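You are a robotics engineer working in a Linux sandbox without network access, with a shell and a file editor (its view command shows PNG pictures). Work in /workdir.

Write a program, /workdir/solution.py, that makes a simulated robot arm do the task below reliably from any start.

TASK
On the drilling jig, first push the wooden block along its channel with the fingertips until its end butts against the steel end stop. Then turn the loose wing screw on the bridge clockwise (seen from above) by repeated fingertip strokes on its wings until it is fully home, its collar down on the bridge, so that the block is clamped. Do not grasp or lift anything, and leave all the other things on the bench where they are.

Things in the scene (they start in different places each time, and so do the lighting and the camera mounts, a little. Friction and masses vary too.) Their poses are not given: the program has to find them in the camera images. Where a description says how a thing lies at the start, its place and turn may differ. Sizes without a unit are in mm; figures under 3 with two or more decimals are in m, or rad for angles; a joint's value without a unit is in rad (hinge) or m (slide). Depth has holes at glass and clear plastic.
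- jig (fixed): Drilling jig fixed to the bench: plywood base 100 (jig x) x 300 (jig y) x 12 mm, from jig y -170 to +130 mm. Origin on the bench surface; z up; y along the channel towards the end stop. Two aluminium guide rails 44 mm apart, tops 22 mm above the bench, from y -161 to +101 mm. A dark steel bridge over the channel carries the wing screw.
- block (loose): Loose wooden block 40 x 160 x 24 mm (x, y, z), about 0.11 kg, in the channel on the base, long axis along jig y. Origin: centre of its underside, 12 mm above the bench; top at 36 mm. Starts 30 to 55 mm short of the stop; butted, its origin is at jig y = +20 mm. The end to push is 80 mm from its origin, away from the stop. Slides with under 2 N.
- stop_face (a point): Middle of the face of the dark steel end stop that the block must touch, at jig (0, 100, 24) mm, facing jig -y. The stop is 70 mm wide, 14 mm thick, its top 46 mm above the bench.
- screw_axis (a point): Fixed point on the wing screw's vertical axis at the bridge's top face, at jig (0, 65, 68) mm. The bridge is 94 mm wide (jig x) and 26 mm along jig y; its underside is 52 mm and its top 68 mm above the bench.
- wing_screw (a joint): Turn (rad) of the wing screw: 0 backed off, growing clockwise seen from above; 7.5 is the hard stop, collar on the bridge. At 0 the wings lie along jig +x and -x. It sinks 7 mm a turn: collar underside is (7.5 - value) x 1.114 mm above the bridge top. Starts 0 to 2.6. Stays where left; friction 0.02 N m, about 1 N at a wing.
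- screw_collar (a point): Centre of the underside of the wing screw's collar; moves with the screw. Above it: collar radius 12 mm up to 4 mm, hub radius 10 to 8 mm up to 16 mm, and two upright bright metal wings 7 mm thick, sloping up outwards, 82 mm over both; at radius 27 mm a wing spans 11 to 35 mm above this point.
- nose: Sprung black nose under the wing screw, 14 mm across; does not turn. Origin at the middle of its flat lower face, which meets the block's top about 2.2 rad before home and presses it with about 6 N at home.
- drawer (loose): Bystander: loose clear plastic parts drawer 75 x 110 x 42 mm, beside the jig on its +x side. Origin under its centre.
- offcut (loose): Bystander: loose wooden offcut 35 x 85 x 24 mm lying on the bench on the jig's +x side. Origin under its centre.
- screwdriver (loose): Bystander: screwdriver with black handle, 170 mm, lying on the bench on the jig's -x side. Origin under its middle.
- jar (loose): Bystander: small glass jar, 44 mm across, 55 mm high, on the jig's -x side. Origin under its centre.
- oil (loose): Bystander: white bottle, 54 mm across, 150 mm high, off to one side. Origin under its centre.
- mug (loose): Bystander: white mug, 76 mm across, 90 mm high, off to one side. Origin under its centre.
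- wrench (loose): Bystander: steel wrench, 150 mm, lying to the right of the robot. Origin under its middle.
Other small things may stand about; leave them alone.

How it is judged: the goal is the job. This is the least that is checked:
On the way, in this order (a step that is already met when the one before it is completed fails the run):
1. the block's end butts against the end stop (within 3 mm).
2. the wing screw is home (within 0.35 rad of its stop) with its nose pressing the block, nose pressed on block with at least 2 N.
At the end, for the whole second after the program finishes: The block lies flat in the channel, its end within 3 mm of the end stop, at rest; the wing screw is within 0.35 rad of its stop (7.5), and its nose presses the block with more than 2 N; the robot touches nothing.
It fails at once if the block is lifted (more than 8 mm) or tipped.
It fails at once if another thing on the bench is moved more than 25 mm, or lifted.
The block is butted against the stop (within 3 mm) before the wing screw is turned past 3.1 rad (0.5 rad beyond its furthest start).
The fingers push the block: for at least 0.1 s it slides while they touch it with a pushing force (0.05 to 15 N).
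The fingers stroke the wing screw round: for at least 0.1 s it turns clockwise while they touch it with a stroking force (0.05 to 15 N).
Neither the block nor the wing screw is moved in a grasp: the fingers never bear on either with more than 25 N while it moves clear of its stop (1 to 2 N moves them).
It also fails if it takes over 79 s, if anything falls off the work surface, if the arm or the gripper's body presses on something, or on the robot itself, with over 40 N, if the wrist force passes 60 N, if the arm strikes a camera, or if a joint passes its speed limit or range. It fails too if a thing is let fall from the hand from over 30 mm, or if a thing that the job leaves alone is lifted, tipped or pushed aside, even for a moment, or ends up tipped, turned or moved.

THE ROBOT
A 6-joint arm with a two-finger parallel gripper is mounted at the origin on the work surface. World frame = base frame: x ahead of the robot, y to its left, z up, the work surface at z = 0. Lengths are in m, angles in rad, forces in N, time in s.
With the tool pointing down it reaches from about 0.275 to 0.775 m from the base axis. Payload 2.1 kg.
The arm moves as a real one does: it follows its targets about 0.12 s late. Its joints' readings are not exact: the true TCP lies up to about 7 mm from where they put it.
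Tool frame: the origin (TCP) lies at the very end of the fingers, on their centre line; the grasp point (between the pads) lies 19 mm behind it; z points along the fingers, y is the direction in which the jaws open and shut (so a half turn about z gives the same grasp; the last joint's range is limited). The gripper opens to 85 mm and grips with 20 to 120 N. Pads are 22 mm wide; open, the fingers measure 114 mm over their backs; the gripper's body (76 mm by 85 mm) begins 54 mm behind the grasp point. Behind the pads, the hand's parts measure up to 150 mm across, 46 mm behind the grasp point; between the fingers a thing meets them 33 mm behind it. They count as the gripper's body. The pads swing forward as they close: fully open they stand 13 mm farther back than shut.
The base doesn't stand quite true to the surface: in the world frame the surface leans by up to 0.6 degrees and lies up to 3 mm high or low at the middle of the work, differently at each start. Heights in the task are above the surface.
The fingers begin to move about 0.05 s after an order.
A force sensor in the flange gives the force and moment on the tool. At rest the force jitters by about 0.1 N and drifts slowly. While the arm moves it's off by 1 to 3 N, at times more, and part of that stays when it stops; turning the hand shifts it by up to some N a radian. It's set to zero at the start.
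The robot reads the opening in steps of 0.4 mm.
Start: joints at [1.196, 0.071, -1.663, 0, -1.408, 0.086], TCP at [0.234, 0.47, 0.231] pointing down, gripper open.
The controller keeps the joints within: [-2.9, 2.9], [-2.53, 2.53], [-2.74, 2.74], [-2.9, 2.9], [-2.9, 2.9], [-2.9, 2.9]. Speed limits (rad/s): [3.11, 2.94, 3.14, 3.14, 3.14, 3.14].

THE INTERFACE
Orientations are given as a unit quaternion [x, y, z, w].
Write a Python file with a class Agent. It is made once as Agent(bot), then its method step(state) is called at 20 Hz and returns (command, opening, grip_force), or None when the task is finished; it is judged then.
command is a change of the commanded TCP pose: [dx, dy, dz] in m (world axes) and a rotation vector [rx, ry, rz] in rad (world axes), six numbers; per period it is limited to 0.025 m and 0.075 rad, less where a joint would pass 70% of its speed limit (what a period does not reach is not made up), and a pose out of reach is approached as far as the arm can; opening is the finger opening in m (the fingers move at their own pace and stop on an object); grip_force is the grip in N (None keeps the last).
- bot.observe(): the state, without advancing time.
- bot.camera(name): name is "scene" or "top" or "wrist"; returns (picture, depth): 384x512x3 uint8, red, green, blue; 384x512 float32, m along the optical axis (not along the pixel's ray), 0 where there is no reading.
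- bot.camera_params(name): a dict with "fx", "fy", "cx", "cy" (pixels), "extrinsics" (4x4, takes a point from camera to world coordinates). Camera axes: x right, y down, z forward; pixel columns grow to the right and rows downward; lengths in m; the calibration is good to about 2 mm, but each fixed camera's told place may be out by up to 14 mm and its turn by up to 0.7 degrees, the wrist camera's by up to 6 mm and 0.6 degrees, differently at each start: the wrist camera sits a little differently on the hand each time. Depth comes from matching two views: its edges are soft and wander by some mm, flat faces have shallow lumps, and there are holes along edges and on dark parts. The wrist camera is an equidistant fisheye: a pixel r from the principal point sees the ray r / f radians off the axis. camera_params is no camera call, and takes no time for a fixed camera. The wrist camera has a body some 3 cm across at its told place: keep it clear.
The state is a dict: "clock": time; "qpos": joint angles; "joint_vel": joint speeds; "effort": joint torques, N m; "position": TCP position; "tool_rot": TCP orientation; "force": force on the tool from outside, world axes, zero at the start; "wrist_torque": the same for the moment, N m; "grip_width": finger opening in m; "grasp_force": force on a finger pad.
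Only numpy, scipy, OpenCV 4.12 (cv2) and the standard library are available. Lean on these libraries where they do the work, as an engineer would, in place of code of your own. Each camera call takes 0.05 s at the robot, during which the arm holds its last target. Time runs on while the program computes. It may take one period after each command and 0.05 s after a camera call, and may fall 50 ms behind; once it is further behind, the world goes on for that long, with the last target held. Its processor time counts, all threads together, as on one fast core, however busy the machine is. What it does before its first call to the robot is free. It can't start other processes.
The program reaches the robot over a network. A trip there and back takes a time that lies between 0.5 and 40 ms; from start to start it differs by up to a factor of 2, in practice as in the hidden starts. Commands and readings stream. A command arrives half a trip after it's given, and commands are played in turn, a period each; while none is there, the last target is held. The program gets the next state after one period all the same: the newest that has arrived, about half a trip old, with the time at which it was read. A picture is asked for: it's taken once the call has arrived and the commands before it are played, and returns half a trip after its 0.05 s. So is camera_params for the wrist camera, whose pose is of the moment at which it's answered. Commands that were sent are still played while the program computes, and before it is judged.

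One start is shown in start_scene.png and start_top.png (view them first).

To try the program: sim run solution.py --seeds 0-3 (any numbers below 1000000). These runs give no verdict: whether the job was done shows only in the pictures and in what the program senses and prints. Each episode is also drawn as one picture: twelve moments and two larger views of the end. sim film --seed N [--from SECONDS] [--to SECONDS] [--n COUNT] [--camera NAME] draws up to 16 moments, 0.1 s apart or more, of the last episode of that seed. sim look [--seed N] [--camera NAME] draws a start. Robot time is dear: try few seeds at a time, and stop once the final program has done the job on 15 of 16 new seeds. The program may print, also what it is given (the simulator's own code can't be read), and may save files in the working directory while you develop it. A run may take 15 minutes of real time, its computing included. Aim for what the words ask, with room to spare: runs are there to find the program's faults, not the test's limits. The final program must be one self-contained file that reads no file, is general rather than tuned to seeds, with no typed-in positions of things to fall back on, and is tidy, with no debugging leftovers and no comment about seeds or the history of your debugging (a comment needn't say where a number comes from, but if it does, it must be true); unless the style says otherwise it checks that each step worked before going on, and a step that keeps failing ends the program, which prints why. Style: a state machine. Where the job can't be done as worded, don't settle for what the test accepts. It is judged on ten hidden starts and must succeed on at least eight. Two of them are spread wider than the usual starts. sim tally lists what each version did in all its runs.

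View /workdir/start_scene.png

View /workdir/start_top.png

```bash
cd /workdir; ls -la; sim --help; sim run --help; sim look --help; sim film --help; nproc; python3 -c "import numpy,scipy,cv2;print(numpy.__version__,scipy.__version__,cv2.__version__)"; python3 -c "import matplotlib"
```

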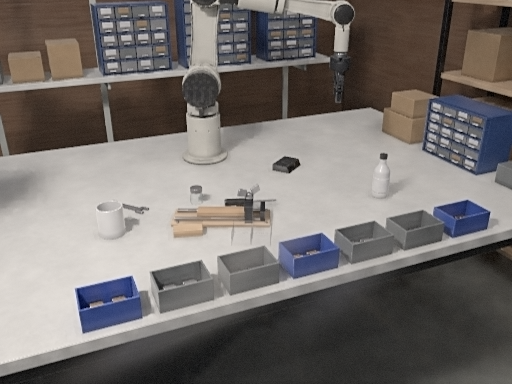

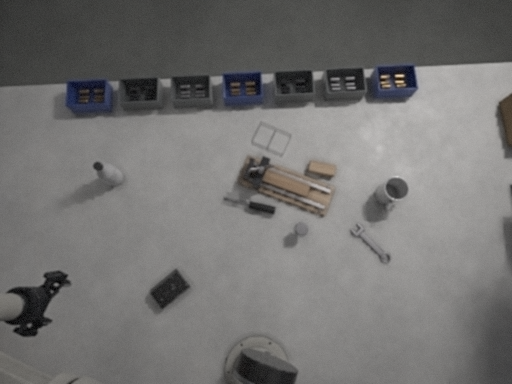

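```text
total 520
drwxr-xr-x  3 agent agent   4096 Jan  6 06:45 .
drwxr-xr-x 23 root  root    4096 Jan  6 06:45 ..
drwxr-xr-x  2 agent agent   4096 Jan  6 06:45 pics
-rw-r--r--  1 agent agent 270374 Jan  1  1970 start_scene.png
-rw-r--r--  1 agent agent 244196 Jan  1  1970 start_top.png
usage: sim [-h] {run,look,film,tally} ...

positional arguments:
  {run,look,film,tally}

options:
  -h, --help            show this help message and exit
usage: sim run [-h] [--seeds SEEDS] [--film] program

positional arguments:
  program

options:
  -h, --help     show this help message and exit
  --seeds SEEDS
  --film
usage: sim look [-h] [--seed SEED] [--camera CAMERA]

options:
  -h, --help       show this help message and exit
  --seed SEED
  --camera CAMERA
usage: sim film [-h] [--seed SEED] [--from START] [--to STOP] [--n N]
                [--camera CAMERA]

options:
  -h, --help       show this help message and exit
  --seed SEED
  --from START
  --to STOP
  --n N
  --camera CAMERA
4
2.3.5 1.16.1 4.12.0
Traceback (most recent call last):
  File "<string>", line 1, in <module>
    import matplotlib
ModuleNotFoundError: No module named 'matplotlib'
```

```bash
cd /workdir; mkdir -p dev; cat > dev/p0.py <<'E'
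import numpy as np, pickle, time, os
class Agent:
    def __init__(s,bot):
        s.bot=bot
        d={}
        d['state']=bot.observe()
        for c in ('top','scene','wrist'):
            d[c]=bot.camera(c)+(bot.camera_params(c),)
        print(d['state'])
        for c in ('top','scene','wrist'): print(c,d[c][2])
        n=len([f for f in os.listdir('/workdir/dev') if f.startswith('s0_')])
        pickle.dump(d,open('/workdir/dev/s0_%d.pkl'%n,'wb'))
    def step(s,st):
        return None
E
sim run dev/p0.py --seeds 0-5; ls dev pics
```

```text
seed 0: ran (1.61 s)
  peaks (forces smoothed over 0.04 s; joint_speed as a share of its limit): {'wrist_N': 0.02, 'joint_speed': 0.0}
  printed:
    {'clock': 0.0, 'qpos': array([ 1.19549232e+00,  7.06240403e-02, -1.66373061e+00,  7.37279410e-05,
           -1.40770398e+00,  8.64783621e-02]), 'joint_vel': array([ 0.00033718, -0.00045719, -0.00091996, -0.00043024, -0.00096074,
           -0.00041313]), 'effort': array([-2.23369714e-02, -2.80406337e+01,  2.12973806e+01, -8.02609262e-01,
           -3.58882580e-02,  5.18042885e-03]), 'position': array([0.23381924, 0.46985547, 0.2310429 ]), 'tool_rot': array([ 8.50163263e-01,  5.26519108e-01, -2.08494702e-04,  1.10171749e-04]), 'force': array([0., 0., 0.]), 'wrist_torque': array([-5.16562912e-05, -7.26820520e-04,  4.39661291e-04]), 'grasp_force': 0.0, 'grip_width': 0.085568}
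    top {'fx': 379.6932814022413, 'fy': 379.6932814022413, 'cx': 256.9563343180168, 'cy': 189.84744170454076, 'extrinsics': array([[ 0.01624296, -0.9767627 ,  0.21370728,  0.26135755],
           [-0.99986483, -0.01532312,  0.00596009, -0.02298258],
           [-0.00254693, -0.2137752 , -0.97687956,  1.20817017],
           [ 0.        ,  0.        ,  0.        ,  1.        ]])}
    scene {'fx': 504.8630867140865, 'fy': 504.8630867140865, 'cx': 252.5887097855207, 'cy': 187.08754236375958, 'extrinsics': array([[ 0.3786411 ,  0.36817403, -0.84916359,  1.88496951],
           [ 0.92542097, -0.13566702,  0.35382268, -0.59493047],
           [ 0.01506483, -0.9198056 , -0.39208507,  0.72603941],
           [ 0.        ,  0.        ,  0.        ,  1.        ]])}
    wrist {'fx': 324.89093085114064, 'fy': 324.89093085114064, 'cx': 257.2587430032967, 'cy': 192.46342402358496, 'extrinsics': array([[ 8.94681049e-01, -4.22454979e-01, -1.45181302e-01,
             2.49190959e-01],
           [-4.46705515e-01, -8.46075094e-01, -2.90879902e-01,
             5.56967980e-01],
           [ 4.93789042e-05,  3.25098024e-01, -9.45680322e-01,
             3.73274729e-01],
           [ 0.00000000e+00,  0.00000000e+00,  0.00000000e+00,
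             1.00000000e+00]])}
seed 1: ran (1.61 s)
  peaks (forces smoothed over 0.04 s; joint_speed as a share of its limit): {'wrist_N': 0.04, 'joint_speed': 0.0}
  printed:
    {'clock': 0.0, 'qpos': array([ 1.19550576e+00,  7.09516415e-02, -1.66374390e+00,  6.50978188e-05,
           -1.40770410e+00,  8.65050437e-02]), 'joint_vel': array([-3.00723511e-04,  1.87256903e-04, -8.91150369e-04, -5.21865812e-05,
            5.43835710e-04,  9.19352018e-04]), 'effort': array([-1.91176801e-01, -2.40669103e+01,  2.13469247e+01, -8.13913364e-01,
           -1.54358571e-03,  1.22224935e-02]), 'position': array([0.23380631, 0.46983431, 0.23086545]), 'tool_rot': array([ 8.50166337e-01,  5.26514041e-01, -3.42601541e-04,  2.15548974e-04]), 'force': array([0., 0., 0.]), 'wrist_torque': array([0.00842426, 0.00561585, 0.00317435]), 'grasp_force': 0.0, 'grip_width': 0.085568}
    top {'fx': 379.6932814022413, 'fy': 379.6932814022413, 'cx': 256.9563343180168, 'cy': 189.84744170454076, 'extrinsics': array([[-0.11202789, -0.97064824,  0.21281856,  0.26039646],
           [-0.99369321,  0.1104733 , -0.01922123,  0.00808458],
           [-0.00485371, -0.21362967, -0.97690266,  1.18298129],
           [ 0.        ,  0.        ,  0.        ,  1.        ]])}
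    scene {'fx': 504.8630867140865, 'fy': 504.8630867140865, 'cx': 252.5887097855207, 'cy': 187.08754236375958, 'extrinsics': array([[ 0.37973515,  0.37323972, -0.84645929,  1.87836636],
           [ 0.9249175 , -0.17111437,  0.3394812 , -0.56740323],
           [-0.01813348, -0.91181796, -0.41019409,  0.70846342],
           [ 0.        ,  0.        ,  0.        ,  1.        ]])}
    wrist {'fx': 324.89093085114064, 'fy': 324.89093085114064, 'cx': 257.2587430032967, 'cy': 192.46342402358496, 'extrinsics': array([[ 8.94682498e-01, -4.22411096e-01, -1.45300014e-01,
             2.49197730e-01],
           [-4.46702610e-01, -8.45973231e-01, -2.91180478e-01,
             5.56995496e-01],
           [ 7.79429694e-05,  3.25419973e-01, -9.45569582e-01,
             3.73069801e-01],
           [ 0.00000000e+00,  0.00000000e+00,  0.00000000e+00,
             1.00000000e+00]])}
seed 2: ran (1.61 s)
  peaks (forces smoothed over 0.04 s; joint_speed as a share of its limit): {'wrist_N': 0.01, 'joint_speed': 0.0}
  printed:
    {'clock': 0.0, 'qpos': array([ 1.19551498e+00,  7.09568023e-02, -1.66373774e+00,  7.24451665e-05,
           -1.40771152e+00,  8.65131511e-02]), 'joint_vel': array([-0.00034629, -0.0004766 ,  0.00047671,  0.00045538,  0.00055155,
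           -0.00106027]), 'effort': array([ 2.23592474e-02, -2.44286172e+01,  2.12821356e+01, -7.99614569e-01,
           -4.11765279e-02, -9.42113692e-03]), 'position': array([0.2337997 , 0.46983707, 0.23086543]), 'tool_rot': array([ 8.50166356e-01,  5.26514007e-01, -3.47343800e-04,  2.14569174e-04]), 'force': array([0., 0., 0.]), 'wrist_torque': array([-0.00012932,  0.00122386,  0.00092291]), 'grasp_force': 0.0, 'grip_width': 0.085568}
    top {'fx': 379.6932814022413, 'fy': 379.6932814022413, 'cx': 256.9563343180168, 'cy': 189.84744170454076, 'extrinsics': array([[ 0.13624075, -0.96573339,  0.22090152,  0.25334358],
           [-0.99063607, -0.13080947,  0.03910309, -0.03330826],
           [-0.00886715, -0.22416045, -0.97451191,  1.19005191],
           [ 0.        ,  0.        ,  0.        ,  1.        ]])}
    scene {'fx': 504.8630867140865, 'fy': 504.8630867140865, 'cx': 252.5887097855207, 'cy': 187.08754236375958, 'extrinsics': array([[ 0.37694597,  0.37264714, -0.84796571,  1.85354205],
           [ 0.92577677, -0.12277788,  0.35757931, -0.56313873],
           [ 0.02913947, -0.91981504, -0.39126869,  0.71140308],
           [ 0.        ,  0.        ,  0.        ,  1.        ]])}
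    wrist {'fx': 324.89093085114064, 'fy': 324.89093085114064, 'cx': 257.2587430032967, 'cy': 192.46342402358496, 'extrinsics': array([[ 8.94680738e-01, -4.22414748e-01, -1.45300234e-01,
             2.49192369e-01],
           [-4.46706134e-01, -8.45970798e-01, -2.91182140e-01,
             5.56996747e-01],
           [ 7.98757088e-05,  3.25421558e-01, -9.45569037e-01,
             3.73066126e-01],
           [ 0.00000000e+00,  0.00000000e+00,  0.00000000e+00,
             1.00000000e+00]])}
seed 3: ran (1.61 s)
  peaks (forces smoothed over 0.04 s; joint_speed as a share of its limit): {'wrist_N': 0.03, 'joint_speed': 0.0}
  printed:
    {'clock': 0.0, 'qpos': array([ 1.19550090e+00,  7.09547007e-02, -1.66333807e+00,  6.77412329e-05,
           -1.40768709e+00,  8.64996480e-02]), 'joint_vel': array([-0.0005336 ,  0.000608  ,  0.00040249,  0.00103988,  0.0002113 ,
           -0.00054731]), 'effort': array([ 2.26946623e-01, -2.44240578e+01,  2.38824990e+01, -7.63356920e-01,
           -3.09267913e-02, -1.84608254e-03]), 'position': array([0.23387008, 0.46999156, 0.23106596]), 'tool_rot': array([ 8.50166357e-01,  5.26514127e-01, -1.75156589e-04,  8.89873765e-05]), 'force': array([0., 0., 0.]), 'wrist_torque': array([-0.00663195,  0.00103875,  0.00505571]), 'grasp_force': 0.0, 'grip_width': 0.085568}
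    top {'fx': 379.6932814022413, 'fy': 379.6932814022413, 'cx': 256.9563343180168, 'cy': 189.84744170454076, 'extrinsics': array([[ 0.01503907, -0.98285331,  0.18377484,  0.27130928],
           [-0.99988501, -0.0144249 ,  0.00467843, -0.03157604],
           [-0.00194727, -0.18382407, -0.98295723,  1.21776077],
           [ 0.        ,  0.        ,  0.        ,  1.        ]])}
    scene {'fx': 504.8630867140865, 'fy': 504.8630867140865, 'cx': 252.5887097855207, 'cy': 187.08754236375958, 'extrinsics': array([[ 3.65111573e-01,  3.75171219e-01, -8.52021183e-01,
             1.86726941e+00],
           [ 9.30963247e-01, -1.46168289e-01,  3.34577738e-01,
            -5.58669138e-01],
           [ 9.85459068e-04, -9.15358612e-01, -4.02638350e-01,
             7.24334205e-01],
           [ 0.00000000e+00,  0.00000000e+00,  0.00000000e+00,
             1.00000000e+00]])}
    wrist {'fx': 324.89093085114064, 'fy': 324.89093085114064, 'cx': 257.2587430032967, 'cy': 192.46342402358496, 'extrinsics': array([[ 8.94678954e-01, -4.22471215e-01, -1.45146966e-01,
             2.49244182e-01],
           [-4.46709713e-01, -8.46101198e-01, -2.90797516e-01,
             5.57101405e-01],
           [ 4.45578991e-05,  3.25008977e-01, -9.45710930e-01,
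             3.73322975e-01],
           [ 0.00000000e+00,  0.00000000e+00,  0.00000000e+00,
             1.00000000e+00]])}
seed 4: ran (1.58 s)
  peaks (forces smoothed over 0.04 s; joint_speed as a share of its limit): {'wrist_N': 0.03, 'joint_speed': 0.0}
  printed:
    {'clock': 0.0, 'qpos': array([ 1.19550692e+00,  7.09520349e-02, -1.66333090e+00,  8.06685241e-05,
           -1.40770174e+00,  8.64988543e-02]), 'joint_vel': array([-4.49087820e-05,  3.24752809e-04, -3.79118733e-04, -6.79090787e-04,
           -8.73791669e-04,  4.84736583e-04]), 'effort': array([-1.32823597e-01, -2.40832145e+01,  2.39436644e+01, -8.04813395e-01,
           -2.62041227e-02, -7.15176076e-03]), 'position': array([0.23386277, 0.46999282, 0.23107024]), 'tool_rot': array([ 8.50165118e-01,  5.26516127e-01, -1.80902937e-04,  8.53180984e-05]), 'force': array([0., 0., 0.]), 'wrist_torque': array([ 0.00117646, -0.00220037,  0.01029663]), 'grasp_force': 0.0, 'grip_width': 0.085568}
    top {'fx': 379.6932814022413, 'fy': 379.6932814022413, 'cx': 256.9563343180168, 'cy': 189.84744170454076, 'extrinsics': array([[-0.03506621, -0.97732837,  0.20880524,  0.27601341],
           [-0.99936922,  0.03546543, -0.00183293, -0.0207759 ],
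           [-0.005614  , -0.2087378 , -0.97795553,  1.20571234],
           [ 0.        ,  0.        ,  0.        ,  1.        ]])}
    scene {'fx': 504.8630867140865, 'fy': 504.8630867140865, 'cx': 252.5887097855207, 'cy': 187.08754236375958, 'extrinsics': array([[ 0.35323685,  0.34667286, -0.86893133,  1.90125089],
           [ 0.93547088, -0.12010438,  0.33236903, -0.56711358],
           [ 0.01086086, -0.93026495, -0.36672765,  0.71163628],
           [ 0.        ,  0.        ,  0.        ,  1.        ]])}
    wrist {'fx': 324.89093085114064, 'fy': 324.89093085114064, 'cx': 257.2587430032967, 'cy': 192.46342402358496, 'extrinsics': array([[ 8.94681917e-01, -4.22464308e-01, -1.45148805e-01,
             2.49242899e-01],
           [-4.46703778e-01, -8.46104517e-01, -2.90796975e-01,
             5.57101561e-01],
           [ 4.02831798e-05,  3.25009315e-01, -9.45710814e-01,
             3.73325323e-01],
           [ 0.00000000e+00,  0.00000000e+00,  0.00000000e+00,
             1.00000000e+00]])}
seed 5: ran (1.6 s)
  peaks (forces smoothed over 0.04 s; joint_speed as a share of its limit): {'wrist_N': 0.02, 'joint_speed': 0.0}
  printed:
    {'clock': 0.0, 'qpos': array([ 1.19550740e+00,  7.09464857e-02, -1.66333365e+00,  5.66947144e-05,
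           -1.40769651e+00,  8.64862920e-02]), 'joint_vel': array([ 2.99815527e-04,  1.26856362e-03, -9.03306988e-04, -1.02774260e-03,
            1.70162546e-03,  1.31570746e-05]), 'effort': array([-3.32596750e-02, -2.44927906e+01,  2.38597911e+01, -7.93741251e-01,
           -5.73355962e-02,  6.12627456e-03]), 'position': array([0.23387006, 0.46999117, 0.23107305]), 'tool_rot': array([ 8.50160657e-01,  5.26523332e-01, -1.70608804e-04,  9.23928788e-05]), 'force': array([0., 0., 0.]), 'wrist_torque': array([-0.00990939, -0.00348524, -0.00084541]), 'grasp_force': 0.0, 'grip_width': 0.085568}
    top {'fx': 379.6932814022413, 'fy': 379.6932814022413, 'cx': 256.9563343180168, 'cy': 189.84744170454076, 'extrinsics': array([[-4.12135030e-02, -9.77537977e-01,  2.06690473e-01,
             2.58830128e-01],
           [-9.99109416e-01,  4.21931714e-02,  3.32034817e-04,
            -2.65253564e-02],
           [-9.04550320e-03, -2.06492713e-01, -9.78406326e-01,
             1.21044039e+00],
           [ 0.00000000e+00,  0.00000000e+00,  0.00000000e+00,
             1.00000000e+00]])}
    scene {'fx': 504.8630867140865, 'fy': 504.8630867140865, 'cx': 252.5887097855207, 'cy': 187.08754236375958, 'extrinsics': array([[ 3.62009254e-01,  3.59587904e-01, -8.60026650e-01,
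             1.90096389e+00],
           [ 9.32173150e-01, -1.38074846e-01,  3.34646911e-01,
            -5.70796064e-01],
           [ 1.58693414e-03, -9.22839030e-01, -3.85182561e-01,
             7.14168721e-01],
           [ 0.00000000e+00,  0.00000000e+00,  0.00000000e+00,
             1.00000000e+00]])}
    wrist {'fx': 324.89093085114064, 'fy': 324.89093085114064, 'cx': 257.2587430032967, 'cy': 192.46342402358496, 'extrinsics': array([[ 8.94681125e-01, -4.22465962e-01, -1.45148872e-01,
             2.49234394e-01],
           [-4.46705364e-01, -8.46103531e-01, -2.90797407e-01,
             5.57103900e-01],
           [ 4.10330700e-05,  3.25009731e-01, -9.45710671e-01,
             3.73320836e-01],
           [ 0.00000000e+00,  0.00000000e+00,  0.00000000e+00,
             1.00000000e+00]])}
6 run
dev:
p0.py
s0_0.pkl
s0_1.pkl
s0_2.pkl
s0_3.pkl
s0_4.pkl
s0_5.pkl

pics:
```

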